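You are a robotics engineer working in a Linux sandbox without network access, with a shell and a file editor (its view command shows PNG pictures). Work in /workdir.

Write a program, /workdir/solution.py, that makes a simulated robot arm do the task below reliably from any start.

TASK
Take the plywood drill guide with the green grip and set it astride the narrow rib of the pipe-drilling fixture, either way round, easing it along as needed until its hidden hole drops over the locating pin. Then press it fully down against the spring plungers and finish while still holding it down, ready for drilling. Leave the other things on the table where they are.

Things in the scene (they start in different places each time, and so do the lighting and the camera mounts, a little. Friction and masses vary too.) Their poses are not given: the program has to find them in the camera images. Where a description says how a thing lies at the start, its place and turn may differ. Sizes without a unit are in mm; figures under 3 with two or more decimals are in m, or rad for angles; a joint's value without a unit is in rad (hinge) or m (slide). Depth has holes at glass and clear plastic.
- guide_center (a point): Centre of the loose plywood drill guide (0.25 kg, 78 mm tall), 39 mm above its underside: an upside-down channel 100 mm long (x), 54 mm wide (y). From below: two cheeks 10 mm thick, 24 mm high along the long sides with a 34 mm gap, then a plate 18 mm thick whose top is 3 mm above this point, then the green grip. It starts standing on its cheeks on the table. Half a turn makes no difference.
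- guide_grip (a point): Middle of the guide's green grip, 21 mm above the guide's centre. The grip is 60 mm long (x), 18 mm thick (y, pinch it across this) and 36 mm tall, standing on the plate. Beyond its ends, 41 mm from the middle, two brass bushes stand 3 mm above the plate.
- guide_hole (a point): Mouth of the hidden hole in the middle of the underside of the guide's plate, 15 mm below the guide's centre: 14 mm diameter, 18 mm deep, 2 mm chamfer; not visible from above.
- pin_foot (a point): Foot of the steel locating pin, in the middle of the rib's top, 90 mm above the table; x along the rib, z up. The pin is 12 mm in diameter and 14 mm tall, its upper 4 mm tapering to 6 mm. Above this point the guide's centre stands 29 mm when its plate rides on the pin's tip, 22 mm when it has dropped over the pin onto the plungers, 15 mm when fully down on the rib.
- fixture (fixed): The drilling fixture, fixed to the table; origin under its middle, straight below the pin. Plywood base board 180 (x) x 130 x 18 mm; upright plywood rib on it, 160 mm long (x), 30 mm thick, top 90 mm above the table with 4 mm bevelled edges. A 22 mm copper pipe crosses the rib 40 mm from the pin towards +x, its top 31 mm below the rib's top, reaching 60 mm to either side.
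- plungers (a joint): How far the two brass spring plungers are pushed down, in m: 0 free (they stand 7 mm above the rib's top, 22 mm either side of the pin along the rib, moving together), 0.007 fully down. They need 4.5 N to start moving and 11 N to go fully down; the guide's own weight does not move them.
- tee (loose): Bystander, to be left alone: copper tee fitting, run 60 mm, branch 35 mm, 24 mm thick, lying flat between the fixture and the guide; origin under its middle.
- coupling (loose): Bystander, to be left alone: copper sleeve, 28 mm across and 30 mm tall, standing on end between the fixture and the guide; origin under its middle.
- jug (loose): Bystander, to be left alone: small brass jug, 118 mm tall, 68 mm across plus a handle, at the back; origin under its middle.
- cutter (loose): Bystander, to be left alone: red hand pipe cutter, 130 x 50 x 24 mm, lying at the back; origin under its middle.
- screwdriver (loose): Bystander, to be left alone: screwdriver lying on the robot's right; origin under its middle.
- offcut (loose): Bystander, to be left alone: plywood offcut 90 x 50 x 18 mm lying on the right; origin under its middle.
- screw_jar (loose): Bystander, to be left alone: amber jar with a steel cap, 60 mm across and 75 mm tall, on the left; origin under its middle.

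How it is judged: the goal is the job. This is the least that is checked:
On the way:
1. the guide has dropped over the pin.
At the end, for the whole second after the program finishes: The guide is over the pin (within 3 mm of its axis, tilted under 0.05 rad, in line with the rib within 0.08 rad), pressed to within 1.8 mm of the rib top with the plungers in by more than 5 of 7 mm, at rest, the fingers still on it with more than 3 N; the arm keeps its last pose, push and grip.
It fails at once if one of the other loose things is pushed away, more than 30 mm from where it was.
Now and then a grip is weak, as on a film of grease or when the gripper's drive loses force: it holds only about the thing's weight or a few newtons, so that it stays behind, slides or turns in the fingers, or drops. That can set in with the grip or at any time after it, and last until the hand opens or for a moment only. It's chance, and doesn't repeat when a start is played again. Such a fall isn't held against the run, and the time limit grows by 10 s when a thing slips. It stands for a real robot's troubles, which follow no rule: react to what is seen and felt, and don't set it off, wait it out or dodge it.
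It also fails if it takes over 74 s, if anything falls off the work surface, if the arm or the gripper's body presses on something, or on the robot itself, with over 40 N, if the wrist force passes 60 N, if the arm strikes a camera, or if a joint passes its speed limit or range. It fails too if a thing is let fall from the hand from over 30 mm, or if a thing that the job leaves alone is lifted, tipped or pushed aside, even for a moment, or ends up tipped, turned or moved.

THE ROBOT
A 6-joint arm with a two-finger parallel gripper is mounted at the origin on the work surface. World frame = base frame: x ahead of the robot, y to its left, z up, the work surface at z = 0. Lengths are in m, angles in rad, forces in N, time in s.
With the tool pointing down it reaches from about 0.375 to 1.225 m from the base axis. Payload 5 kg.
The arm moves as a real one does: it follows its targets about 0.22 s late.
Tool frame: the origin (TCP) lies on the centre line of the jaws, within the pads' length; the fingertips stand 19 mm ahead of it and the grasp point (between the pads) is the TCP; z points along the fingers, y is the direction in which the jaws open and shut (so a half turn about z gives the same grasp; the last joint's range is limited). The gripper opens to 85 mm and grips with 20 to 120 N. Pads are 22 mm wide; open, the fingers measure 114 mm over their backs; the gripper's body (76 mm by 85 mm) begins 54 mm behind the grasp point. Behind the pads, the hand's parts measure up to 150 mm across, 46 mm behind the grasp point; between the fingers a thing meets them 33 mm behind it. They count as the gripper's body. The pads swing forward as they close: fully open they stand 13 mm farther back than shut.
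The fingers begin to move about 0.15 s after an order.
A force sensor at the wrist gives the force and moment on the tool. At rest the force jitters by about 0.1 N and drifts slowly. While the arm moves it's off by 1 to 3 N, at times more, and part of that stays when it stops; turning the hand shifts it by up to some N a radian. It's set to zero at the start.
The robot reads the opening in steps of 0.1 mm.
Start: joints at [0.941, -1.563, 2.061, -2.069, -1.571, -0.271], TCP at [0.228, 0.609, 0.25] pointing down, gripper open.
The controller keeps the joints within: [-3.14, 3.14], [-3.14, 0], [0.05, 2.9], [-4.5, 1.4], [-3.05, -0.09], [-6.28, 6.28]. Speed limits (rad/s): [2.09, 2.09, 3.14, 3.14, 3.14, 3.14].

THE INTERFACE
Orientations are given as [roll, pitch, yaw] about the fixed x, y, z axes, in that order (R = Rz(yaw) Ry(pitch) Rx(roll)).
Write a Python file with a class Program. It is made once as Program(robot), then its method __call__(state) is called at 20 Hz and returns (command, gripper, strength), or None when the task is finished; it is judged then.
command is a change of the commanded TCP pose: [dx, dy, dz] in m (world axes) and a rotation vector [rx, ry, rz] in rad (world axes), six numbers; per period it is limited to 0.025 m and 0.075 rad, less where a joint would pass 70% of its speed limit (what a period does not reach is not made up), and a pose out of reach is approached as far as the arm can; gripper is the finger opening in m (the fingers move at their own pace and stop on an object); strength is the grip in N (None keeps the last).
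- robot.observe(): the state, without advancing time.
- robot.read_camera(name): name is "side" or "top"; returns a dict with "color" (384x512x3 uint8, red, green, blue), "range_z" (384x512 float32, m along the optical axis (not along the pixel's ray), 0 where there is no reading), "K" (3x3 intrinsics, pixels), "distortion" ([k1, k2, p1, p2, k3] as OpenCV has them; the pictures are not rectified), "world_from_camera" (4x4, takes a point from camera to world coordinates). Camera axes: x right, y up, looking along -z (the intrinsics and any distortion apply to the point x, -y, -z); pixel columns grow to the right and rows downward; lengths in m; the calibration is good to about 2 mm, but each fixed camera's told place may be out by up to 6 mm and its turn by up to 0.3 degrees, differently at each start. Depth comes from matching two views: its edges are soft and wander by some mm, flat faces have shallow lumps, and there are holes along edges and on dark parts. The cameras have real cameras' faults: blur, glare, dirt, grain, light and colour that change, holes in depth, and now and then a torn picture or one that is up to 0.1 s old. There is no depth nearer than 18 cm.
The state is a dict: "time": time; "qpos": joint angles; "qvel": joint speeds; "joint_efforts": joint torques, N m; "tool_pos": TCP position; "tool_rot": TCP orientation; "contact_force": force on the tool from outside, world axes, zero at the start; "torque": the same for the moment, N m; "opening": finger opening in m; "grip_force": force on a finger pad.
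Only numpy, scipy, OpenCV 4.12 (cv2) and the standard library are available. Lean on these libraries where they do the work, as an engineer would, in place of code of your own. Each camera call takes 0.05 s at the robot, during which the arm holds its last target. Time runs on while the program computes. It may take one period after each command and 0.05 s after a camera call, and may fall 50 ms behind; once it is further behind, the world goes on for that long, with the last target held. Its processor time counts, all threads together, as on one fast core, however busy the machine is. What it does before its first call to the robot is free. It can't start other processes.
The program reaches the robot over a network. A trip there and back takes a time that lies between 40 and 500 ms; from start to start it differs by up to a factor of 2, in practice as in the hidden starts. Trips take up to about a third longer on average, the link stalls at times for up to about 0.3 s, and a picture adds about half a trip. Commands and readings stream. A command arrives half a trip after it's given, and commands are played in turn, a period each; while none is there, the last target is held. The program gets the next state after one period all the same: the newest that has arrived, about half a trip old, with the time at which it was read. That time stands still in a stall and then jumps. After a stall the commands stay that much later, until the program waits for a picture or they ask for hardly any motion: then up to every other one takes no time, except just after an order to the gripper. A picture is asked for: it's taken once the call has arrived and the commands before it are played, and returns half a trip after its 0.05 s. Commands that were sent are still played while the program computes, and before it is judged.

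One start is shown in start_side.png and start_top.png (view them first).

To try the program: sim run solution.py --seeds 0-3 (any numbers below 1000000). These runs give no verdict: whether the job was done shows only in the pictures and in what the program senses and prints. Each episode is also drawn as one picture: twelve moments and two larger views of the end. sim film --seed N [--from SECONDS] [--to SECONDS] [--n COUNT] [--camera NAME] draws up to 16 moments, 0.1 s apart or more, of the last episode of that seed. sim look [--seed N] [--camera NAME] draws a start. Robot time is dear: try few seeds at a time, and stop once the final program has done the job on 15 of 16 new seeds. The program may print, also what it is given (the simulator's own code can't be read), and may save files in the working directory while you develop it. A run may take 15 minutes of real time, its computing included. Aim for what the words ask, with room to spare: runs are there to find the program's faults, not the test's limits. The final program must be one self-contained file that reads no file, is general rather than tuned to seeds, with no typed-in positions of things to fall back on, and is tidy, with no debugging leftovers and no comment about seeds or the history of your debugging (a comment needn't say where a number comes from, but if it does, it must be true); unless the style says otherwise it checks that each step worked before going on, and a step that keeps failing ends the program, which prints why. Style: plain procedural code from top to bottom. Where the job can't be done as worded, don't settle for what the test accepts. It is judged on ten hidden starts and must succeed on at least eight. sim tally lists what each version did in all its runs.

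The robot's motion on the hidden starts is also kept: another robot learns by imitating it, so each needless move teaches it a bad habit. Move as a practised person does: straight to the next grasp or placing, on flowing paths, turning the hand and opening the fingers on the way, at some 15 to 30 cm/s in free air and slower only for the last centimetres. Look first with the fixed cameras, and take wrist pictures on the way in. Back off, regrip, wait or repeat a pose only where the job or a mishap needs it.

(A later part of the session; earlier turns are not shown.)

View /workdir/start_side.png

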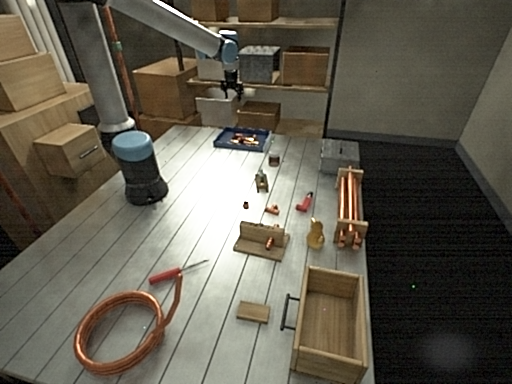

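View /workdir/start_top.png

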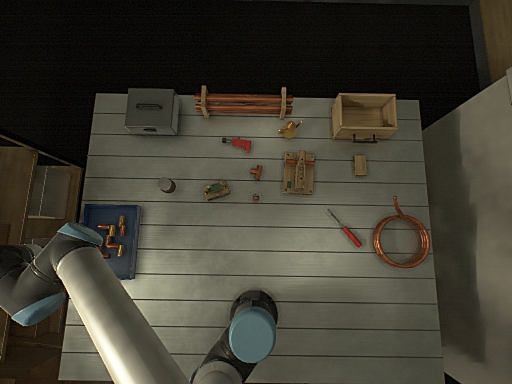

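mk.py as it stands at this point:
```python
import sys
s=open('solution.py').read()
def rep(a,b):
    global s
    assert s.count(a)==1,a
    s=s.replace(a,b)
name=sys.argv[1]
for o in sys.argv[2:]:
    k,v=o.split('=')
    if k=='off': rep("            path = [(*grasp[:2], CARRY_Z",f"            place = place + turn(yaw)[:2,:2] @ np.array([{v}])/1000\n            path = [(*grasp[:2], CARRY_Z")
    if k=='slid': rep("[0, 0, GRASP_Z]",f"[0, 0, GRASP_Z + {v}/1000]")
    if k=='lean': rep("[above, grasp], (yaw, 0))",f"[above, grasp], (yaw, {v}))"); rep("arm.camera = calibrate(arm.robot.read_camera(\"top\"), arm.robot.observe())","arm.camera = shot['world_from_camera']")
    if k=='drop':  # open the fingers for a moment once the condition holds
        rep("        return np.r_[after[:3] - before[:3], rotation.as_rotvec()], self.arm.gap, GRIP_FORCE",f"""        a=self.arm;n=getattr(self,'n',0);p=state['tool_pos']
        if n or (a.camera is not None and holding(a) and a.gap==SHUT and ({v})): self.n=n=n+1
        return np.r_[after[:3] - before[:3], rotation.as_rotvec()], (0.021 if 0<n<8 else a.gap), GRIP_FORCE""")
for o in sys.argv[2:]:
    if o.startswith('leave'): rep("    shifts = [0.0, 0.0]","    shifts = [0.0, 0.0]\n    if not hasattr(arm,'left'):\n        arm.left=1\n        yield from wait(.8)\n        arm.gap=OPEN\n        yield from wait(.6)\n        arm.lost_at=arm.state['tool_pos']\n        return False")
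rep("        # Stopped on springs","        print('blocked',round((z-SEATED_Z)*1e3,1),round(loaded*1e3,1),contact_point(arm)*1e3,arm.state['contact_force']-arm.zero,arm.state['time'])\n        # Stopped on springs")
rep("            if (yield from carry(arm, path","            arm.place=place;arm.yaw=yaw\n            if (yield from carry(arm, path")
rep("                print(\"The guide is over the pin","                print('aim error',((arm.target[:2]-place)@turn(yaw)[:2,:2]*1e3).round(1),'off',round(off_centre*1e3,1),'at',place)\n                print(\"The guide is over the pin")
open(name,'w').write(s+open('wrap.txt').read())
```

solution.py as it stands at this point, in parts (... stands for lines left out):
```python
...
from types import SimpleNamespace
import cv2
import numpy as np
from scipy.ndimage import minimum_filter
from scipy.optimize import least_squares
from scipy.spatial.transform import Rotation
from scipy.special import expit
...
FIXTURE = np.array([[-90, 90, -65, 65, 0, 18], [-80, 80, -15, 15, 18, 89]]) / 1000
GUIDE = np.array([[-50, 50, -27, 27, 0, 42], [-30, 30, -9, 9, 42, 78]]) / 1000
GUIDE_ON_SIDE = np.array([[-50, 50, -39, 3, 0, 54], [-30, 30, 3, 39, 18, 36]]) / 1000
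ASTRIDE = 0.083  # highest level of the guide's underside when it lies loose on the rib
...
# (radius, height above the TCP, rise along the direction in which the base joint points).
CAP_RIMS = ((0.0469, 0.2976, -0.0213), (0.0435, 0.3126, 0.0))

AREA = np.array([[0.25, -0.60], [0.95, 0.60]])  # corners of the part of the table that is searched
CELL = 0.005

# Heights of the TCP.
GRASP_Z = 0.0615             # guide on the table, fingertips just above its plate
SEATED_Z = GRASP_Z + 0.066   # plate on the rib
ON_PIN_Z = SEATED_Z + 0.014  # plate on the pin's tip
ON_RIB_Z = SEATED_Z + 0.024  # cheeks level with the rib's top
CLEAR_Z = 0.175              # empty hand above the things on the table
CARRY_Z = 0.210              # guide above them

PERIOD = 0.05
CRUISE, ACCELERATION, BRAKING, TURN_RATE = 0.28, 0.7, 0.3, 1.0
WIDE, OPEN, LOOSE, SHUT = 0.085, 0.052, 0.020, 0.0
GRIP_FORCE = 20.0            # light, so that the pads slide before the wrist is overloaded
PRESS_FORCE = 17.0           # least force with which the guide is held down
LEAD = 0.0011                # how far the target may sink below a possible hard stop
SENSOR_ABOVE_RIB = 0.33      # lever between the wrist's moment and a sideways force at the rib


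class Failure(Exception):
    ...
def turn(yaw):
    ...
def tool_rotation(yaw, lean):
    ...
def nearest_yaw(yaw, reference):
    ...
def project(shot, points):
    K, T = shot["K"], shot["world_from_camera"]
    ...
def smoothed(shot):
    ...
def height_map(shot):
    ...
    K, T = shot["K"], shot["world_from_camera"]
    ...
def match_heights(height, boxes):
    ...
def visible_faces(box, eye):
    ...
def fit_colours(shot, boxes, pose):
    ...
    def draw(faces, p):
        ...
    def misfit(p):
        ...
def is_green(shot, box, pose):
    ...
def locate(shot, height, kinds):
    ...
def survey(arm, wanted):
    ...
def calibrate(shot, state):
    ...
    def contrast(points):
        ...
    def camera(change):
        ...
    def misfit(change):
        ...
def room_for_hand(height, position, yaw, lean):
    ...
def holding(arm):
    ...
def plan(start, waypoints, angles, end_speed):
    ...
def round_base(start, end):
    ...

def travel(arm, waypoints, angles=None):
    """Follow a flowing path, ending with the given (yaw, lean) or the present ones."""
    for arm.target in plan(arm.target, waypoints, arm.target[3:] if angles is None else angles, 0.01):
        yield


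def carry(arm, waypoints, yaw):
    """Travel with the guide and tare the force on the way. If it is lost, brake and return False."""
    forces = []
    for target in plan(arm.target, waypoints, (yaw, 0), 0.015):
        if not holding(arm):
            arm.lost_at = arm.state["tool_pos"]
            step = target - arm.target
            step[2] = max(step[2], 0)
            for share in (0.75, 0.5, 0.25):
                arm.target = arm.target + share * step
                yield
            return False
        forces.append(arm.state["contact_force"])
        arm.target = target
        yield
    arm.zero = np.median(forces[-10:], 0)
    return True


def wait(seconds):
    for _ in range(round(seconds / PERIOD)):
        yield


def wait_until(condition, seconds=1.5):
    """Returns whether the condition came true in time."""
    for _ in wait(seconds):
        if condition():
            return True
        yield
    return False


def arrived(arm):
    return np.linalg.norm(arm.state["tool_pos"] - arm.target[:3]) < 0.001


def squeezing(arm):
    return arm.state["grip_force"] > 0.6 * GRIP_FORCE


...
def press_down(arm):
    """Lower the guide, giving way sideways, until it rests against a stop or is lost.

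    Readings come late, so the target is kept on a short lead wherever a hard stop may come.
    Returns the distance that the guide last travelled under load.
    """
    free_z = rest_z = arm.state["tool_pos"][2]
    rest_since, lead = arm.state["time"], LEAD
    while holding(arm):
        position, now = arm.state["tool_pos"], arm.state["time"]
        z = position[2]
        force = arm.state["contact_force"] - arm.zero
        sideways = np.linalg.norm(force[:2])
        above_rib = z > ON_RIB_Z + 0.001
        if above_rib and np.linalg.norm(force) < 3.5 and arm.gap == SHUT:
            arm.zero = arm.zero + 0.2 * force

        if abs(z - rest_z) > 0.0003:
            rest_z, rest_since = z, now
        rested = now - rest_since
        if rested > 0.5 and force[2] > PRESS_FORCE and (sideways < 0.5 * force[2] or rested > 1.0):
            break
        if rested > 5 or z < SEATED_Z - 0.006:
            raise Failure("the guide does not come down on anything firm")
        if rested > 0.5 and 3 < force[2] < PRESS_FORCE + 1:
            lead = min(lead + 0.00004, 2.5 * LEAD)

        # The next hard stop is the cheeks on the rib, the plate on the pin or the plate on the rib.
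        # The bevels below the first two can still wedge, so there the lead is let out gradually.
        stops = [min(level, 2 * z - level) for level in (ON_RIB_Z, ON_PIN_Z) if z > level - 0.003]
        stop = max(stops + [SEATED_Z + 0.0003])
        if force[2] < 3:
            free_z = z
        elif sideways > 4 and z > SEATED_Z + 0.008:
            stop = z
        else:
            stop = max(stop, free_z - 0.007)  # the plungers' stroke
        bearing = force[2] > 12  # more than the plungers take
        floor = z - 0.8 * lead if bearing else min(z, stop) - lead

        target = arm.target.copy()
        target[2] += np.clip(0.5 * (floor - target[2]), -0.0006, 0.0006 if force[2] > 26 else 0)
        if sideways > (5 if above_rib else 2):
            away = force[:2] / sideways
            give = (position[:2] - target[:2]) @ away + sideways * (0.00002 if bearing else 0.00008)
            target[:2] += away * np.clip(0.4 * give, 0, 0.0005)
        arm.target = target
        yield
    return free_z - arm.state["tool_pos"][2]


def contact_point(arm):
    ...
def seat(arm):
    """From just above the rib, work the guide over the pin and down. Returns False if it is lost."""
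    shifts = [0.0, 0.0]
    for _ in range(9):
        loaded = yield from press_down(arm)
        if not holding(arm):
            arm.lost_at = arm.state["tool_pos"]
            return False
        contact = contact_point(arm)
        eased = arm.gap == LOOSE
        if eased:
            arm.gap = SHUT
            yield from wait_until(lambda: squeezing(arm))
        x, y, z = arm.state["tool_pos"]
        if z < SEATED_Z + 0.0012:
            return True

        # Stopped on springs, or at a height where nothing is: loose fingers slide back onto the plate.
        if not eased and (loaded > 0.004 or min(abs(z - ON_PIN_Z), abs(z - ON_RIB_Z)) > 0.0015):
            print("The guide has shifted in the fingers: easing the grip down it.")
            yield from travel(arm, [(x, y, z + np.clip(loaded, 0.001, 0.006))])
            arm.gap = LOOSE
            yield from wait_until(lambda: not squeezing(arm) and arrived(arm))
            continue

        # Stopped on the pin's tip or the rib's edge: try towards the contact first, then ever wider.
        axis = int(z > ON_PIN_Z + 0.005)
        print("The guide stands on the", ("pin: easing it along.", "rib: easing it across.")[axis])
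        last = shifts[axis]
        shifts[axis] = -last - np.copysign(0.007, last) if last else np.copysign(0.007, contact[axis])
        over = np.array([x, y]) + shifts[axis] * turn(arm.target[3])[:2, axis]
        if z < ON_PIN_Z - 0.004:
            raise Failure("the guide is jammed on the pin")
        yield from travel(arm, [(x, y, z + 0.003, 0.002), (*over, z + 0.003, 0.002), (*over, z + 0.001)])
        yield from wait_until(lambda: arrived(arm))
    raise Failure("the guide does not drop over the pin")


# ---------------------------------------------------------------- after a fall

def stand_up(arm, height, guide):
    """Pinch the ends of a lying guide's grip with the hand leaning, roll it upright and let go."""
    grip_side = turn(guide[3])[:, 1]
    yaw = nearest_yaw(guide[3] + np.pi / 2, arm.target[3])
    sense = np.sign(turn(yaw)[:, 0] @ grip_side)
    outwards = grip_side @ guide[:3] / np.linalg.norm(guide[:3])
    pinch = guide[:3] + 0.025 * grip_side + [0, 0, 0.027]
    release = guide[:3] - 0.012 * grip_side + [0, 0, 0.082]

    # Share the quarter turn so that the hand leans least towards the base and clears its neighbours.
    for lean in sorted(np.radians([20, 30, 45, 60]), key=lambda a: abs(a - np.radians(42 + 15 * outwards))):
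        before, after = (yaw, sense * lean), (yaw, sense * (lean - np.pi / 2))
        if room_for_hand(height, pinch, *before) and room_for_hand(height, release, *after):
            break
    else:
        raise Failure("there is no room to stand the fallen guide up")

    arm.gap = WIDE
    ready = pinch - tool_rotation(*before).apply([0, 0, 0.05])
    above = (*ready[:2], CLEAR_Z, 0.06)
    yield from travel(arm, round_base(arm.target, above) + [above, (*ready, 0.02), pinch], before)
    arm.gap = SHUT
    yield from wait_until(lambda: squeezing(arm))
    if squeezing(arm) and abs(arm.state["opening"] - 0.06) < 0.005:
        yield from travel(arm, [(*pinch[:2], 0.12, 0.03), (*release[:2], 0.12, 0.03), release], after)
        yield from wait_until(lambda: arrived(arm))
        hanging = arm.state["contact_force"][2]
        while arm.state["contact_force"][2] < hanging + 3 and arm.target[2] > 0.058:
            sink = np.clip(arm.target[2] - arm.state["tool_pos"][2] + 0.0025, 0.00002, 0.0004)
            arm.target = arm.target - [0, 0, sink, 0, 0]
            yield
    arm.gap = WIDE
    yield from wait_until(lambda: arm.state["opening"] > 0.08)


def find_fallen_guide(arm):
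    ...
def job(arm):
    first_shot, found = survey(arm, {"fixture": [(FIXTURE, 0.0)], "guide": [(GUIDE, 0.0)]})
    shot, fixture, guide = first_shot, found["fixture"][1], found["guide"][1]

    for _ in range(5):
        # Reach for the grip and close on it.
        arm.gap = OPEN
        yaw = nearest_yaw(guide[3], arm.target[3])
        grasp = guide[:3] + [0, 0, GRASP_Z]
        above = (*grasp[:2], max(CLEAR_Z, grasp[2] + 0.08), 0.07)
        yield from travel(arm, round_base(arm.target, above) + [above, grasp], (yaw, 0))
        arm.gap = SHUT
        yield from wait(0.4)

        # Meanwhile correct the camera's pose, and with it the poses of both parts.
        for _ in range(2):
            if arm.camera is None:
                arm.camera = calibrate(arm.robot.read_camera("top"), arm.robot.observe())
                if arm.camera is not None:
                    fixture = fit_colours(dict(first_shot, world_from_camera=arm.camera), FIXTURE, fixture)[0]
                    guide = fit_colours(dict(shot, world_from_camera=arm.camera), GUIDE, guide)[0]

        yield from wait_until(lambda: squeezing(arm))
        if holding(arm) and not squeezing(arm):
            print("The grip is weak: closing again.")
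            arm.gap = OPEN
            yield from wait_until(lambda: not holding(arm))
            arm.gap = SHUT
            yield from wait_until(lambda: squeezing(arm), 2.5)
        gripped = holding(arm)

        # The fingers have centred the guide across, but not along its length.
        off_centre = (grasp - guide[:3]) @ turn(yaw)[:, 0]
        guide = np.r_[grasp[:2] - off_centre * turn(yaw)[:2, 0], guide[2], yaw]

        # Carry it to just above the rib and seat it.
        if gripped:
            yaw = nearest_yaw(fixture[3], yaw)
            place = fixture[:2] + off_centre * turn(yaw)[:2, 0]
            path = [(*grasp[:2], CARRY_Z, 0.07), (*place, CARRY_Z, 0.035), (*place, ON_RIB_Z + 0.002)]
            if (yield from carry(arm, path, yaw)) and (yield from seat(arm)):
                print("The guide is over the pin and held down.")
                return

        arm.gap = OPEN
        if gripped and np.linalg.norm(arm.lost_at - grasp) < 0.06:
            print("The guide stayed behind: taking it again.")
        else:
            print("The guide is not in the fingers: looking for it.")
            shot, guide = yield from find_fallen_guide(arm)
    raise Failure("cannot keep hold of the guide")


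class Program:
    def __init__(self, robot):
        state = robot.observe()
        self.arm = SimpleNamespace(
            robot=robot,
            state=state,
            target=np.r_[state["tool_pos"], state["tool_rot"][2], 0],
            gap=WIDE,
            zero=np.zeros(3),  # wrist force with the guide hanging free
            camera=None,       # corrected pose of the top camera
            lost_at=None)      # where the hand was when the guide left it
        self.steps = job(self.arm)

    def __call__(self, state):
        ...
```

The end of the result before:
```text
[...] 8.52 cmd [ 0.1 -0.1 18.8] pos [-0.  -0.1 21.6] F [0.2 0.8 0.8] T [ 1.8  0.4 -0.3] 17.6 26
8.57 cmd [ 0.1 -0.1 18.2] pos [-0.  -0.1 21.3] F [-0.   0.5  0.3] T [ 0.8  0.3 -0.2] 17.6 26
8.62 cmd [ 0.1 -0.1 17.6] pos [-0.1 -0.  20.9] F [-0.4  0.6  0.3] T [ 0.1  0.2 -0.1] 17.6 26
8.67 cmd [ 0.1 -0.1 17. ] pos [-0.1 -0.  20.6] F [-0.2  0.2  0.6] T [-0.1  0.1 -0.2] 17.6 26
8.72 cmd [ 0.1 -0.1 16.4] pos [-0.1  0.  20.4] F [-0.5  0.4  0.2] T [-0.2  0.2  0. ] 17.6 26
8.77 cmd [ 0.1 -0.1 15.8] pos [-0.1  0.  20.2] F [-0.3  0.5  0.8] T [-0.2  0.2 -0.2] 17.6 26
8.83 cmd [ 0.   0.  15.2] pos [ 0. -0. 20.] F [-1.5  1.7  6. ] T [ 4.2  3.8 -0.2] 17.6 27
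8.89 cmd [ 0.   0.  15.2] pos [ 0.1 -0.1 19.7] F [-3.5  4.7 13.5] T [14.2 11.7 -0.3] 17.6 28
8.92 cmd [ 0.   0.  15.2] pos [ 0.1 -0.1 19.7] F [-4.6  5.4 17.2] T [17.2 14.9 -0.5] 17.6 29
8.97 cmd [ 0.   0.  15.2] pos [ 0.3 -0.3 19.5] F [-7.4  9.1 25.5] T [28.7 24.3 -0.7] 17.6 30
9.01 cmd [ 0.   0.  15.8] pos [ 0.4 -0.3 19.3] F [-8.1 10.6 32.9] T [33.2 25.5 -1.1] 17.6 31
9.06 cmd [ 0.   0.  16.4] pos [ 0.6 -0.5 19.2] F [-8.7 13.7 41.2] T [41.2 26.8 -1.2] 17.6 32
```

```bash
cd /workdir; python3 - <<'E'
import pickle,glob,numpy as np
for f in sorted(glob.glob('data/r_*')):
    shots,log=pickle.load(open(f,'rb'));seg=[];cur=[]
    for c,s,g,z in log:
        if g==0 and .016<s['opening']<.0185 and s['grip_force']>0: cur.append((s['tool_pos'][2],s['grip_force'],s['opening']*1e3,c[2]))
        elif cur: seg.append(np.array(cur));cur=[]
    if cur: seg.append(np.array(cur))
    for a in seg:
        if len(a)<8: continue
        k=np.argmax(a[:,0]);end=k+np.argmax(a[k:,0]<.165) if (a[k:,0]<.165).any() and a[k,0]>.17 else len(a)
        b=a[:end];m=b[b[:,0]>b[0,0]+.002]
        if len(m): print(f[7:14],'table',b[:12:2,1].round(1),'air %.1f..%.1f'%(m[:,1].min(),m[:,1].max()),'open %.1f..%.1f'%(m[:,2].min(),m[:,2].max()),'top %.3f'%a[k,0])
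E
```

```text
0.28152 table [21.8 10.   9.1  8.8  8.3  6.2] air 6.2..8.9 open 17.7..17.9 top 0.090
0.28152 table [21.9 23.1 23.1 22.  21.9 21.9] air 21.9..21.9 open 17.8..17.8 top 0.209
0.28152 table [22.3 22.6 22.7 21.5 21.2 21.2] air 21.2..21.2 open 17.8..17.8 top 0.210
0.28472 table [28.3 28.3 28.3 27.2 27.1 27.1] air 27.1..27.2 open 17.7..17.7 top 0.210
0.28578 table [22.6 22.8 22.8 22.9 22.9 21.4] air 21.4..21.5 open 17.7..17.7 top 0.210
0.28878 table [26.4 26.4 26.4 26.4 24.9 24.9] air 24.9..24.9 open 17.7..17.7 top 0.210
0.29221 table [25.8 25.8 25.8 24.7 24.7 24.7] air 24.7..24.8 open 17.5..17.5 top 0.210
0.29468 table [22.6 22.7 22.6 21.1 21.  21. ] air 21.0..21.1 open 17.8..17.8 top 0.210
0.29468 table [19.3 21.3 21.3 21.3 21.2 21.3] air 21.1..21.3 open 17.7..17.7 top 0.202
0.29509 table [22.9 23.  23.  23.  22.  21.4] air 21.4..21.4 open 17.8..17.8 top 0.210
0.29509 table [22.8 22.8 21.8 21.8 21.  19.5] air 19.5..19.5 open 17.3..17.7 top 0.089
0.29509 table [22.2 22.7 22.8 22.8 21.7 21.2] air 21.2..21.3 open 17.8..17.8 top 0.210
0.29615 table [27.9 27.9 27.9 27.  27.  27. ] air 27.0..27.0 open 17.7..17.7 top 0.210
0.30822 table [28.8 28.9 28.8 28.4 27.4 27.4] air 27.3..27.4 open 17.7..17.7 top 0.210
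0.30825 table [30.4 30.4 30.5 30.5 29.2 29.2] air 29.2..29.3 open 17.5..17.5 top 0.210
0.30826 table [28.8 28.9 28.9 28.7 27.4 27.4] air 27.3..27.4 open 17.7..17.7 top 0.210
0.30918 table [29.1 28.7 28.7 22.3 21.6 19.8] air 12.8..20.8 open 17.3..17.8 top 0.089
0.31668 table [22.6 22.7 22.7 22.7 21.  21. ] air 21.0..21.0 open 17.8..17.8 top 0.209
0.31668 table [22.1 22.2 22.3 22.4 22.3 20.7] air 20.7..20.7 open 17.8..17.8 top 0.210
0.32184 table [24.2 24.2 24.3 23.3 22.9 22.9] air 22.9..23.0 open 17.7..17.7 top 0.210
0.32184 table [19.  20.8 20.6 20.6 20.6 20.6] air 20.6..20.8 open 17.7..17.7 top 0.203
0.32256 table [27.6 27.7 27.7 26.3 26.3 26.3] air 26.3..26.4 open 17.7..17.7 top 0.210
```

```bash
cd /workdir; python3 - <<'E'
s=open('solution.py').read()
def rep(a,b):
    global s
    assert s.count(a)==1,a
    s=s.replace(a,b)
a=s.index("def carry(");b=s.index("def wait(")
s=s[:a]+'''def carry(arm, waypoints, yaw):
    """Travel with the guide and tare the force on the way. If it is lost, brake and return False.

    A sound grip reads the same all the way. If it does not, the guide may hang lower than it
    should, so the way ends early and the rest is left to feel.
    """
    targets = plan(arm.target, waypoints, (yaw, 0), 0.015)
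    airborne_z = arm.target[2] + 0.002
    forces, grips, grips_in_air = [], [], []
    for target in targets:
        if not holding(arm):
            arm.lost_at = arm.state["tool_pos"]
            step = target - arm.target
            step[2] = max(step[2], 0)
            for share in (0.75, 0.5, 0.25):
                arm.target = arm.target + share * step
                yield
            return False
        forces.append(arm.state["contact_force"])
        grips.append(arm.state["grip_force"])
        if arm.state["tool_pos"][2] > airborne_z:
            grips_in_air.append(grips[-1])
            if not arm.unsure and (np.ptp(grips_in_air) > 0.8 or max(grips) - grips[-1] > 2.5):
                print("The grip has changed: the guide may have slipped.")
                arm.unsure = True
        if arm.unsure and np.linalg.norm(arm.target[:2] - targets[-1, :2]) < 0.001:
            arm.target = np.r_[targets[-1, :2], arm.target[2], targets[-1, 3:]]
            yield from wait_until(lambda: arrived(arm), 1.0)
            break
        arm.target = target
        yield
    arm.zero = np.median(forces[-10:], 0)
    return True


'''+s[b:]
rep('''        floor = z - 0.8 * lead if bearing else min(z, stop) - lead
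''','''        floor = z - 0.8 * lead if bearing else min(z, stop) - lead
        if arm.unsure:
            floor = max(floor, z - 2 * lead)
''')
rep('''            yield from wait_until(lambda: squeezing(arm))
        x, y, z''','''            yield from wait_until(lambda: arm.state["opening"] < 0.0185)
            yield from press_down(arm)
        x, y, z''')
rep('''        if not holding(arm):
            arm.lost_at = arm.state["tool_pos"]
            return False
        contact = contact_point(arm)
        eased = arm.gap == LOOSE
''','''        eased = arm.gap == LOOSE
''')
rep('''            yield from press_down(arm)
        x, y, z = arm.state["tool_pos"]
''','''            yield from press_down(arm)
        if not holding(arm):
            arm.lost_at = arm.state["tool_pos"]
            return False
        x, y, z = arm.state["tool_pos"]
''')
rep('''        axis = int(z > ON_PIN_Z + 0.005)
''','''        if z < ON_PIN_Z - 0.004:
            raise Failure("the guide is jammed on the pin")
        axis = int(z > ON_PIN_Z + 0.005)
''')
rep('''        if z < ON_PIN_Z - 0.004:
            raise Failure("the guide is jammed on the pin")
        yield from travel''','''        yield from travel''')
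rep("np.copysign(0.007, contact[axis])","np.copysign(0.007, contact_point(arm)[axis])")
rep('''            yield from wait_until(lambda: not squeezing(arm) and arrived(arm))
''','''            yield from wait_until(lambda: arm.state["opening"] > 0.0185 and arrived(arm))
''')
rep('''        gripped = holding(arm)
''','''        gripped = holding(arm)
        arm.unsure = guide[2] > 0
''')
rep('''            lost_at=None)  ''','''            unsure=False,      # whether the guide may sit wrongly in the fingers
            lost_at=None)  ''')
rep("GRIP_FORCE = 20.0            # light, so that the pads slide before the wrist is overloaded","GRIP_FORCE = 20.0            # light, so that the guide can give a little in the fingers")
open('solution.py','w').write(s)
m=open('mk.py').read()
m=m.replace("    if k=='drop'","    if k=='unsure': rep('arm.unsure = guide[2] > 0','arm.unsure = True')\n    if k=='drop'")
open('mk.py','w').write(m)
E
python3 mk.py devA.py slid=5 lean=0.16 unsure=1; python3 mk.py devB.py slid=20 unsure=1 off=8,0;  sim run devA.py --seeds 3;  sim run devB.py --seeds 2; python3 mk.py dev.py; sim run dev.py --seeds 10-15
```

```text
seed 3: stopped at 27.81 s: the force at the wrist passed 60 N (27.81 s, 0.3 s of it while the program computed)
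  peaks (forces smoothed over 0.04 s; joint_speed as a share of its limit): {'wrist_N': 60.08, 'joint_speed': 0.23}
  printed:
    blocked 23.6 0.7 [ 1.6403 67.3686] [-6.0321  6.2215 24.4418] 17.4667
    The guide stands on the rib: easing it across.
    blocked 23.8 0.7 [ 2.8754 79.5342] [-2.8188 -0.004  18.0735] 20.5
    The guide stands on the rib: easing it across.
    blocked 23.7 0.2 [ 1.5272 57.4428] [-9.842  22.825  44.7001] 23.4583
    The guide stands on the rib: easing it across.
    blocked 25.3 0.8 [ 3.8669 64.4466] [-0.2499 -1.9467 20.231 ] 26.9
    The guide stands on the rib: easing it across.
seed 3 drawn, picture: /workdir/pics/film_59_3.png
1 run
seed 2: ran (32.56 s, 0.26 s of it while the program computed)
  peaks (forces smoothed over 0.04 s; joint_speed as a share of its limit): {'wrist_N': 27.25, 'joint_speed': 0.4}
  printed:
    blocked 33.1 1.2 [-5.6963  4.7339] [ 2.6705  0.8626 17.2899] 17.4167
    The guide has shifted in the fingers: easing the grip down it.
    aim error [-9.9  0.1] off -6.1 at [0.4413 0.085 ]
    The guide is over the pin and held down.
    data/r_0.29615.pkl END height -0.6 mm F [-8.9  2.1 22.3] open 17.8 grip 27 shots 2
seed 2 drawn, picture: /workdir/pics/film_60_2.png
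1 run
seed 10: ran (14.86 s, 0.28 s of it while the program computed)
  peaks (forces smoothed over 0.04 s; joint_speed as a share of its limit): {'wrist_N': 20.2, 'joint_speed': 0.46}
  printed:
    aim error [-0. -0.] off -0.4 at [0.5648 0.2048]
    The guide is over the pin and held down.
    data/r_0.32153.pkl END height 0.1 mm F [-6.6 -0.2 20.6] open 17.8 grip 24 shots 2
seed 11: ran (13.01 s, 0.28 s of it while the program computed)
  peaks (forces smoothed over 0.04 s; joint_speed as a share of its limit): {'wrist_N': 42.48, 'joint_speed': 0.29}
  printed:
    aim error [-0.9  0.5] off -5.3 at [ 0.4633 -0.1908]
    The guide is over the pin and held down.
    data/r_0.29168.pkl END height -0.1 mm F [-17.3  13.   39. ] open 17.8 grip 27 shots 2
seed 12: ran (14.17 s, 0.33 s of it while the program computed)
  peaks (forces smoothed over 0.04 s; joint_speed as a share of its limit): {'wrist_N': 32.62, 'joint_speed': 0.24}
  printed:
    aim error [-1.4 -0.9] off 2.6 at [ 0.5486 -0.1694]
    The guide is over the pin and held down.
    data/r_0.30431.pkl END height 0.3 mm F [-15.6   5.6  29.2] open 17.8 grip 25 shots 2
seed 13: ran (13.83 s, 0.3 s of it while the program computed)
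  peaks (forces smoothed over 0.04 s; joint_speed as a share of its limit): {'wrist_N': 18.01, 'joint_speed': 0.42}
  printed:
    aim error [-0.5 -0.4] off -1.6 at [0.5975 0.2115]
    The guide is over the pin and held down.
    data/r_0.31901.pkl END height 0.3 mm F [-5.5 -1.5 17.8] open 17.8 grip 24 shots 2
seed 14: ran (14.46 s, 0.29 s of it while the program computed)
  peaks (forces smoothed over 0.04 s; joint_speed as a share of its limit): {'wrist_N': 33.43, 'joint_speed': 0.24}
  printed:
    aim error [-1.5  1.4] off 0.3 at [ 0.5575 -0.1961]
    The guide is over the pin and held down.
    data/r_0.31588.pkl END height 0.2 mm F [-15.    7.2  30.3] open 17.8 grip 26 shots 2
seed 15: ran (16.12 s, 0.26 s of it while the program computed)
  peaks (forces smoothed over 0.04 s; joint_speed as a share of its limit): {'wrist_N': 18.44, 'joint_speed': 0.35}
  printed:
    aim error [-3.3 -1.8] off 3.6 at [0.5354 0.3401]
    The guide is over the pin and held down.
    data/r_0.29214.pkl END height 0.3 mm F [-4.9 -0.7 18.7] open 17.8 grip 23 shots 2
seed 10 drawn, picture: /workdir/pics/film_66_10.png
seed 11 drawn, picture: /workdir/pics/film_66_11.png
seed 12 drawn, picture: /workdir/pics/film_66_12.png
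seed 13 drawn, picture: /workdir/pics/film_66_13.png
seed 14 drawn, picture: /workdir/pics/film_66_14.png
seed 15 drawn, picture: /workdir/pics/film_66_15.png
6 run
```

```bash
cd /workdir; python3 - <<'E'
s=open('solution.py').read()
def rep(a,b):
    global s
    assert s.count(a)==1,a
    s=s.replace(a,b)
rep("rest_since, lead = arm.state[\"time\"], LEAD","rest_since, extra = arm.state[\"time\"], 0.0")
rep("if above_rib and np.linalg.norm(force) < 3.5 and arm.gap == SHUT:","if above_rib and np.linalg.norm(force) < 3.5 and not arm.unsure:")
rep("rest_z, rest_since = z, now","rest_z, rest_since, extra = z, now, 0.0")
rep('''        if rested > 0.5 and 3 < force[2] < PRESS_FORCE + 1:
            lead = min(lead + 0.00004, 2.5 * LEAD)
''','''        if rested > 0.3 and 8 < force[2] < PRESS_FORCE + 1:
            extra = min(extra + 0.00003, 0.0015)
''')
rep("[SEATED_Z + 0.0003]","[SEATED_Z + 0.0005]")
rep('''        floor = z - 0.8 * lead if bearing else min(z, stop) - lead
        if arm.unsure:
            floor = max(floor, z - 2 * lead)
''','''        floor = (z - 0.6 * LEAD if bearing else min(z, stop) - LEAD) - extra
        if arm.unsure:
            floor = max(floor, z - 2 * LEAD)
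''')
rep("sideways > (5 if above_rib else 2)","sideways > (5 if above_rib and not arm.unsure else 2)")
rep('''            arm.gap = SHUT
            yield from wait_until(lambda: arm.state["opening"] < 0.0185)
''','''            arm.gap, arm.unsure = SHUT, False
            yield from wait_until(lambda: arm.state["opening"] < 0.0185)
''')
rep('''        # Stopped on springs, or at a height where nothing is: loose fingers slide back onto the plate.
        if not eased and (loaded > 0.004 or min(abs(z - ON_PIN_Z), abs(z - ON_RIB_Z)) > 0.0015):
''','''        # Stopped on springs, or at a height where nothing is: loose fingers slide back onto the plate.
        odd_height = min(abs(z - ON_PIN_Z), abs(z - ON_RIB_Z)) > 0.0015
        if not eased and (arm.unsure or odd_height or loaded > 0.004):
''')
rep('''            arm.gap = LOOSE
''','''            arm.gap, arm.unsure = LOOSE, True
''')
rep('''            yield from wait_until(lambda: arrived(arm), 1.0)
            break
''','''            yield from wait_until(lambda: arrived(arm), 1.0)
            forces = [arm.state["contact_force"]]
            break
''')
rep('''            forces = [arm.state["contact_force"]]
            break
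''','''            if np.linalg.norm(arm.state["contact_force"] - np.median(forces, 0)) < 5:
                forces = [arm.state["contact_force"]]
            break
''')
open('solution.py','w').write(s)
E
python3 mk.py devA.py slid=5 lean=0.16 unsure=1;  sim run devA.py --seeds 3; python3 mk.py dev.py; sim run dev.py --seeds 11; sim run dev.py --seeds 16-20
```

```text
seed 3: ran (48.92 s, 0.28 s of it while the program computed)
  peaks (forces smoothed over 0.04 s; joint_speed as a share of its limit): {'wrist_N': 39.85, 'joint_speed': 0.23}
  printed:
    The guide stayed behind: taking it again.
    blocked 19.4 0.8 [-5.4393  0.3753] [-5.4916  7.476  25.3165] 21.7583
    The guide has shifted in the fingers: easing the grip down it.
    blocked 14.1 2.3 [-11.8855   5.0398] [ 3.737   6.052  19.6132] 26.425
    The guide stands on the pin: easing it along.
    blocked 14.9 0.5 [1.1551 6.3813] [-7.4967  6.2606 25.6125] 28.2083
    The guide stands on the pin: easing it along.
    blocked 12.4 1.0 [-19.4357   3.4157] [-2.2967  8.9738 25.5569] 30.8833
    The guide has shifted in the fingers: easing the grip down it.
    blocked 12.3 1.0 [-16.4687   0.1639] [ 3.6886  8.4252 22.5626] 33.8833
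    The guide stands on the pin: easing it along.
    blocked 14.9 -0.2 [-6.0811  9.4071] [ 5.238   6.3511 17.533 ] 36.4667
    The guide stands on the pin: easing it along.
    blocked 11.1 1.3 [22.0073  0.5009] [-1.6121  7.0963 20.182 ] 39.8833
    The guide has shifted in the fingers: easing the grip down it.
    blocked 10.6 1.9 [-17.2917   1.0007] [ 1.7042  6.6678 20.2717] 42.925
    The guide stands on the pin: easing it along.
    blocked 6.9 5.2 [46.4852 -7.6824] [-13.6559   6.6332  26.3321] 46.6833
    The guide has shifted in the fingers: easing the grip down it.
    Stopped: the guide does not drop over the pin
    data/r_0.30918.pkl END height 11.3 mm F [0.3 0.2 3. ] open 20.0 grip 0 shots 1
seed 3 drawn, picture: /workdir/pics/film_67_3.png
1 run
seed 11: ran (13.26 s, 0.33 s of it while the program computed)
  peaks (forces smoothed over 0.04 s; joint_speed as a share of its limit): {'wrist_N': 32.65, 'joint_speed': 0.29}
  printed:
    aim error [-0.9  0.4] off -5.3 at [ 0.4633 -0.1908]
    The guide is over the pin and held down.
    data/r_0.29168.pkl END height -0.0 mm F [-11.1   9.1  28.3] open 17.8 grip 26 shots 2
seed 11 drawn, picture: /workdir/pics/film_68_11.png
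1 run
seed 16: ran (13.32 s, 0.29 s of it while the program computed)
  peaks (forces smoothed over 0.04 s; joint_speed as a share of its limit): {'wrist_N': 35.16, 'joint_speed': 0.31}
  printed:
    aim error [-0.7  1.6] off -4.7 at [ 0.4478 -0.1231]
    The guide is over the pin and held down.
    data/r_0.29563.pkl END height 0.3 mm F [-13.6   6.3  28.5] open 17.8 grip 25 shots 2
seed 17: ran (14.49 s, 0.28 s of it while the program computed)
  peaks (forces smoothed over 0.04 s; joint_speed as a share of its limit): {'wrist_N': 22.55, 'joint_speed': 0.51}
  printed:
    aim error [0.4 0. ] off 3.4 at [0.5464 0.1958]
    The guide is over the pin and held down.
    data/r_0.32273.pkl END height 0.4 mm F [-7.8 -0.8 22.8] open 17.8 grip 24 shots 2
seed 18: ran (14.11 s, 0.3 s of it while the program computed)
  peaks (forces smoothed over 0.04 s; joint_speed as a share of its limit): {'wrist_N': 18.51, 'joint_speed': 0.48}
  printed:
    aim error [-1.4  2.6] off 1.5 at [ 0.5262 -0.2548]
    The guide is over the pin and held down.
    data/r_0.30538.pkl END height 0.2 mm F [-5.2  3.4 19.4] open 17.8 grip 24 shots 2
seed 19: ran (13.21 s, 0.34 s of it while the program computed)
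  peaks (forces smoothed over 0.04 s; joint_speed as a share of its limit): {'wrist_N': 30.68, 'joint_speed': 0.28}
  printed:
    aim error [-1.1 -1.5] off 2.1 at [ 0.4243 -0.284 ]
    The guide is over the pin and held down.
    data/r_0.31830.pkl END height 0.3 mm F [-8.3  9.  26.3] open 17.8 grip 25 shots 2
seed 20: ran (14.08 s, 0.28 s of it while the program computed)
  peaks (forces smoothed over 0.04 s; joint_speed as a share of its limit): {'wrist_N': 23.1, 'joint_speed': 0.33}
  printed:
    aim error [-0.1  0. ] off 0.0 at [0.5073 0.2   ]
    The guide is over the pin and held down.
    data/r_0.31710.pkl END height 0.2 mm F [-8.3 -1.7 23.4] open 17.8 grip 25 shots 2
seed 16 drawn, picture: /workdir/pics/film_73_16.png
seed 17 drawn, picture: /workdir/pics/film_73_17.png
seed 18 drawn, picture: /workdir/pics/film_73_18.png
seed 19 drawn, picture: /workdir/pics/film_73_19.png
seed 20 drawn, picture: /workdir/pics/film_73_20.png
5 run
```

```bash
cd /workdir; python3 - <<'E'
s=open('solution.py').read()
def rep(a,b):
    global s
    assert s.count(a)==1,a
    s=s.replace(a,b)
a=s.index("def seat(");b=s.index("# ---------------------------------------------------------------- after a fall")
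s=s[:a]+'''def next_spot(stops):
    """From the (place, contact point) of each stop so far, the untried place nearest to the contacts."""
    places, contacts = np.transpose(stops)
    guess = np.mean(places + np.clip(contacts, -0.009, 0.009))
    spots = places[0] + np.linspace(-0.03, 0.03, 61)
    untried = np.abs(spots[:, None] - places).min(1) > 0.0055
    return spots[np.where(untried, np.abs(spots - guess), np.inf).argmin()]


def seat(arm):
    """From just above the rib, work the guide over the pin and down. Returns False if it is lost."""
    stops = ([], [])  # on the pin, along the rib; on the rib's edge, across it
    ever_eased = False
    for _ in range(9):
        loaded = yield from press_down(arm)
        just_eased = arm.gap == LOOSE
        if just_eased:
            arm.gap, arm.unsure, ever_eased = SHUT, False, True
            yield from wait_until(lambda: arm.state["opening"] < 0.0185)
            yield from press_down(arm)
        if not holding(arm):
            arm.lost_at = arm.state["tool_pos"]
            return False
        x, y, z = arm.state["tool_pos"]
        if z < SEATED_Z + 0.0012:
            return True

        # Stopped on springs, or at a height where nothing is: loose fingers slide back onto the plate.
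        on_springs = loaded > 0.004 or z < ON_PIN_Z - 0.005
        doubtful = arm.unsure or min(abs(z - ON_PIN_Z), abs(z - ON_RIB_Z)) > 0.002
        if (on_springs and not just_eased) or (doubtful and not ever_eased):
            print("The guide has shifted in the fingers: easing the grip down it.")
            yield from travel(arm, [(x, y, z + np.clip(loaded, 0.001, 0.006))])
            arm.gap, arm.unsure = LOOSE, True
            yield from wait_until(lambda: arm.state["opening"] > 0.0185 and arrived(arm))
            continue

        # Stopped on the pin's tip or the rib's edge: take the weight off and move towards the contact.
        axis = int(z > ON_PIN_Z + 0.005)
        print("The guide stands on the", ("pin: easing it along.", "rib: easing it across.")[axis])
        direction = turn(arm.target[3])[:2, axis]
        place = direction @ [x, y]
        stops[axis].append((place, contact_point(arm)[axis]))
        over = [x, y] + (next_spot(stops[axis]) - place) * direction
        clear = max(z, ON_PIN_Z) + 0.003
        yield from travel(arm, [(x, y, clear, 0.002), (*over, clear, 0.002), (*over, clear - 0.002)])
        yield from wait_until(lambda: arrived(arm))
    raise Failure("the guide does not drop over the pin")


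'''+s[b:]
open('solution.py','w').write(s)
m=open('mk.py').read().replace('rep("    shifts = [0.0, 0.0]","    shifts = [0.0, 0.0]','rep("    ever_eased = False","    ever_eased = False')
open('mk.py','w').write(m)
E
python3 mk.py devA.py slid=5 lean=0.16 unsure=1; python3 mk.py devB.py off=-13,-8; sim run devA.py --seeds 3; sim run devA.py --seeds 12; sim run devB.py --seeds 16-17
```

```text
seed 3: ran (51.98 s, 0.3 s of it while the program computed)
  peaks (forces smoothed over 0.04 s; joint_speed as a share of its limit): {'wrist_N': 43.88, 'joint_speed': 0.23}
  printed:
    blocked 19.4 0.7 [ 1.999  -4.3381] [-5.2665  6.6855 23.5743] 19.05
    The guide has shifted in the fingers: easing the grip down it.
    blocked 13.1 2.6 [-2.5617 -4.261 ] [-0.9381  4.8928 18.957 ] 25.0
    The guide stands on the pin: easing it along.
    blocked 13.1 2.3 [-0.1964 -4.4608] [-1.4151  5.3399 18.2668] 27.7
    The guide stands on the pin: easing it along.
    blocked 15.3 0.2 [ 5.4298 -1.1237] [-2.5146  5.3551 19.9107] 29.1
    The guide stands on the pin: easing it along.
    blocked 13.2 0.8 [-5.7514 -2.8053] [-4.7669  8.1513 24.3607] 31.5917
    The guide stands on the pin: easing it along.
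    blocked 15.7 -0.0 [ 6.4184 -1.2481] [ 0.8302  4.3423 17.3888] 34.7
    The guide stands on the pin: easing it along.
    blocked 12.2 0.9 [-18.8691  -4.4458] [-0.8847  8.0541 22.6317] 37.6917
    The guide stands on the pin: easing it along.
    blocked 6.4 7.6 [55.1188 -8.4901] [-9.4068  3.2726 20.1282] 43.7917
    The guide has shifted in the fingers: easing the grip down it.
    aim error [-22.2   2.6] off 0.0 at [ 0.4664 -0.2118]
    The guide is over the pin and held down.
    data/r_0.30918.pkl END height -0.7 mm F [-5.4  6.2 22.2] open 17.8 grip 34 shots 1
seed 3 drawn, picture: /workdir/pics/film_74_3.png
1 run
seed 12: ran (30.39 s, 0.3 s of it while the program computed)
  peaks (forces smoothed over 0.04 s; joint_speed as a share of its limit): {'wrist_N': 29.52, 'joint_speed': 0.25}
  printed:
    blocked 18.9 1.0 [ 0.7174 -9.2541] [-3.9074  3.6784 23.5007] 17.8
    The guide has shifted in the fingers: easing the grip down it.
    blocked 13.2 2.9 [ -4.1429 -11.3896] [ 0.949   2.3164 19.7103] 22.3417
    The guide stands on the pin: easing it along.
    blocked 13.1 0.6 [ -4.2907 -12.6491] [-1.4212  1.4771 18.5583] 24.8
    The guide stands on the pin: easing it along.
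    aim error [-9.  -3.6] off 0.0 at [ 0.546  -0.1656]
    The guide is over the pin and held down.
    data/r_0.30431.pkl END height 1.0 mm F [-12.6   3.   23.1] open 17.8 grip 31 shots 1
seed 12 drawn, picture: /workdir/pics/film_75_12.png
1 run
seed 16: ran (16.44 s, 0.26 s of it while the program computed)
  peaks (forces smoothed over 0.04 s; joint_speed as a share of its limit): {'wrist_N': 31.77, 'joint_speed': 0.32}
  printed:
    blocked 24.2 1.0 [-0.1312 19.6521] [-4.1331  3.4277 21.4807] 7.6917
    The guide stands on the rib: easing it across.
    blocked 14.0 0.5 [10.8188  0.7311] [-4.8982  4.1293 21.6386] 11.05
    The guide stands on the pin: easing it along.
    aim error [11.1  9.8] off -4.8 at [ 0.4337 -0.129 ]
    The guide is over the pin and held down.
    data/r_0.29563.pkl END height 0.3 mm F [-8.2  4.4 23.3] open 17.8 grip 24 shots 2
seed 17: ran (19.21 s, 0.3 s of it while the program computed)
  peaks (forces smoothed over 0.04 s; joint_speed as a share of its limit): {'wrist_N': 31.6, 'joint_speed': 0.51}
  printed:
    blocked 24.2 0.4 [ 4.3625 24.7475] [-6.2662 -2.1294 20.3164] 9.6083
    The guide stands on the rib: easing it across.
    blocked 14.0 0.7 [ 8.3148 -0.6274] [-4.0042  0.0618 21.0858] 12.85
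    The guide stands on the pin: easing it along.
    aim error [13.4  8.5] off 3.4 at [0.5325 0.1894]
    The guide is over the pin and held down.
    data/r_0.32273.pkl END height 0.4 mm F [-7.9  0.1 21.2] open 17.8 grip 24 shots 2
seed 16 drawn, picture: /workdir/pics/film_77_16.png
seed 17 drawn, picture: /workdir/pics/film_77_17.png
2 run
```

```bash
cd /workdir; python3 - <<'E'
s=open('solution.py').read()
def rep(a,b):
    global s
    assert s.count(a)==1,a
    s=s.replace(a,b)
rep('''        if z < SEATED_Z + 0.0012:
            return True
''','''        if z < SEATED_Z - (TIP_GAP if ever_eased else 0) + (0.0014 if just_eased else 0.0008):
            return True
''')
rep('''GRASP_Z = 0.0615             # guide on the table, fingertips just above its plate
''','''GRASP_Z = 0.0615             # guide on the table, fingertips TIP_GAP above its plate
TIP_GAP = 0.0007
''')
rep('''                print("The guide is over the pin and held down.")
''','''                print(f"The guide is over the pin, held down with {(arm.state['contact_force'] - arm.zero)[2]:.0f} N,",
                      f"{(arm.state['tool_pos'][2] - SEATED_Z) * 1000:+.1f} mm from the expected height.")
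''')
open('solution.py','w').write(s)
m=open('mk.py').read().replace('''"                print(\\"The guide is over the pin"''','''"                print(f\\"The guide is over the pin"''').replace('''\\n                print(\\"The guide is over the pin")''','''\\n                print(f\\"The guide is over the pin")''')
open('mk.py','w').write(m)
import pickle,numpy as np
shots,log=pickle.load(open('data/r_0.31710.pkl','rb'))
S=[s for c,s,g,z in log];t=np.array([s['time'] for s in S]);P=np.array([s['tool_pos'] for s in S]);o=[s['opening'] for s in S]
T=np.arange(0,t[-1],.2);Q=np.stack([np.interp(T,t,p) for p in P.T],1)
for i in range(1,len(T)): print('%.1f z=%3.0f v=%3.0f o=%2.0f'%(T[i],Q[i,2]*1e3,np.linalg.norm(Q[i]-Q[i-1])/.2*1e3,np.interp(T[i],t,o)*1e3),end=' | ' if i%6 else '\n')
E
```

View /workdir/pics/film_73_20.png

```text
0.2 z=250 v=  0 o=85 | 0.4 z=250 v=  0 o=85 | 0.6 z=250 v=  0 o=85 | 0.8 z=250 v=  1 o=85 | 1.0 z=250 v= 29 o=65 | 1.2 z=248 v=136 o=52
1.4 z=244 v=233 o=52 | 1.6 z=239 v=271 o=52 | 1.8 z=234 v=279 o=52 | 2.0 z=229 v=279 o=52 | 2.2 z=224 v=279 o=52 | 2.4 z=220 v=263 o=52
2.6 z=217 v=147 o=52 | 2.8 z=213 v=236 o=52 | 3.0 z=208 v=272 o=52 | 3.2 z=203 v=278 o=52 | 3.4 z=198 v=279 o=52 | 3.6 z=193 v=279 o=52
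3.8 z=189 v=279 o=52 | 4.0 z=184 v=279 o=52 | 4.2 z=173 v=274 o=52 | 4.4 z=143 v=227 o=52 | 4.6 z=108 v=181 o=52 | 4.8 z= 81 v=131 o=52
5.0 z= 68 v= 67 o=50 | 5.2 z= 65 v= 13 o=36 | 5.4 z= 63 v= 13 o=23 | 5.6 z= 62 v=  5 o=18 | 5.8 z= 62 v=  2 o=18 | 6.0 z= 70 v= 39 o=18
6.2 z= 99 v=146 o=18 | 6.4 z=148 v=242 o=18 | 6.6 z=191 v=247 o=18 | 6.8 z=207 v=254 o=18 | 7.0 z=209 v=273 o=18 | 7.2 z=210 v=277 o=18
7.4 z=210 v=277 o=18 | 7.6 z=210 v=277 o=18 | 7.8 z=210 v=263 o=18 | 8.0 z=203 v=209 o=18 | 8.2 z=182 v=135 o=18 | 8.4 z=163 v= 94 o=18
8.6 z=154 v= 44 o=18 | 8.8 z=151 v= 16 o=18 | 9.0 z=150 v=  4 o=18 | 9.2 z=150 v=  2 o=18 | 9.4 z=149 v=  6 o=18 | 9.6 z=148 v=  5 o=18
9.8 z=146 v=  8 o=18 | 10.0 z=144 v= 11 o=18 | 10.2 z=142 v= 11 o=18 | 10.4 z=141 v=  6 o=18 | 10.6 z=140 v=  2 o=18 | 10.8 z=139 v=  5 o=18
11.0 z=138 v=  5 o=18 | 11.2 z=137 v=  6 o=18 | 11.4 z=135 v= 10 o=18 | 11.6 z=133 v= 11 o=18 | 11.8 z=130 v= 12 o=18 | 12.0 z=128 v= 10 o=18
12.2 z=128 v=  3 o=18 | 12.4 z=128 v=  0 o=18 |
```

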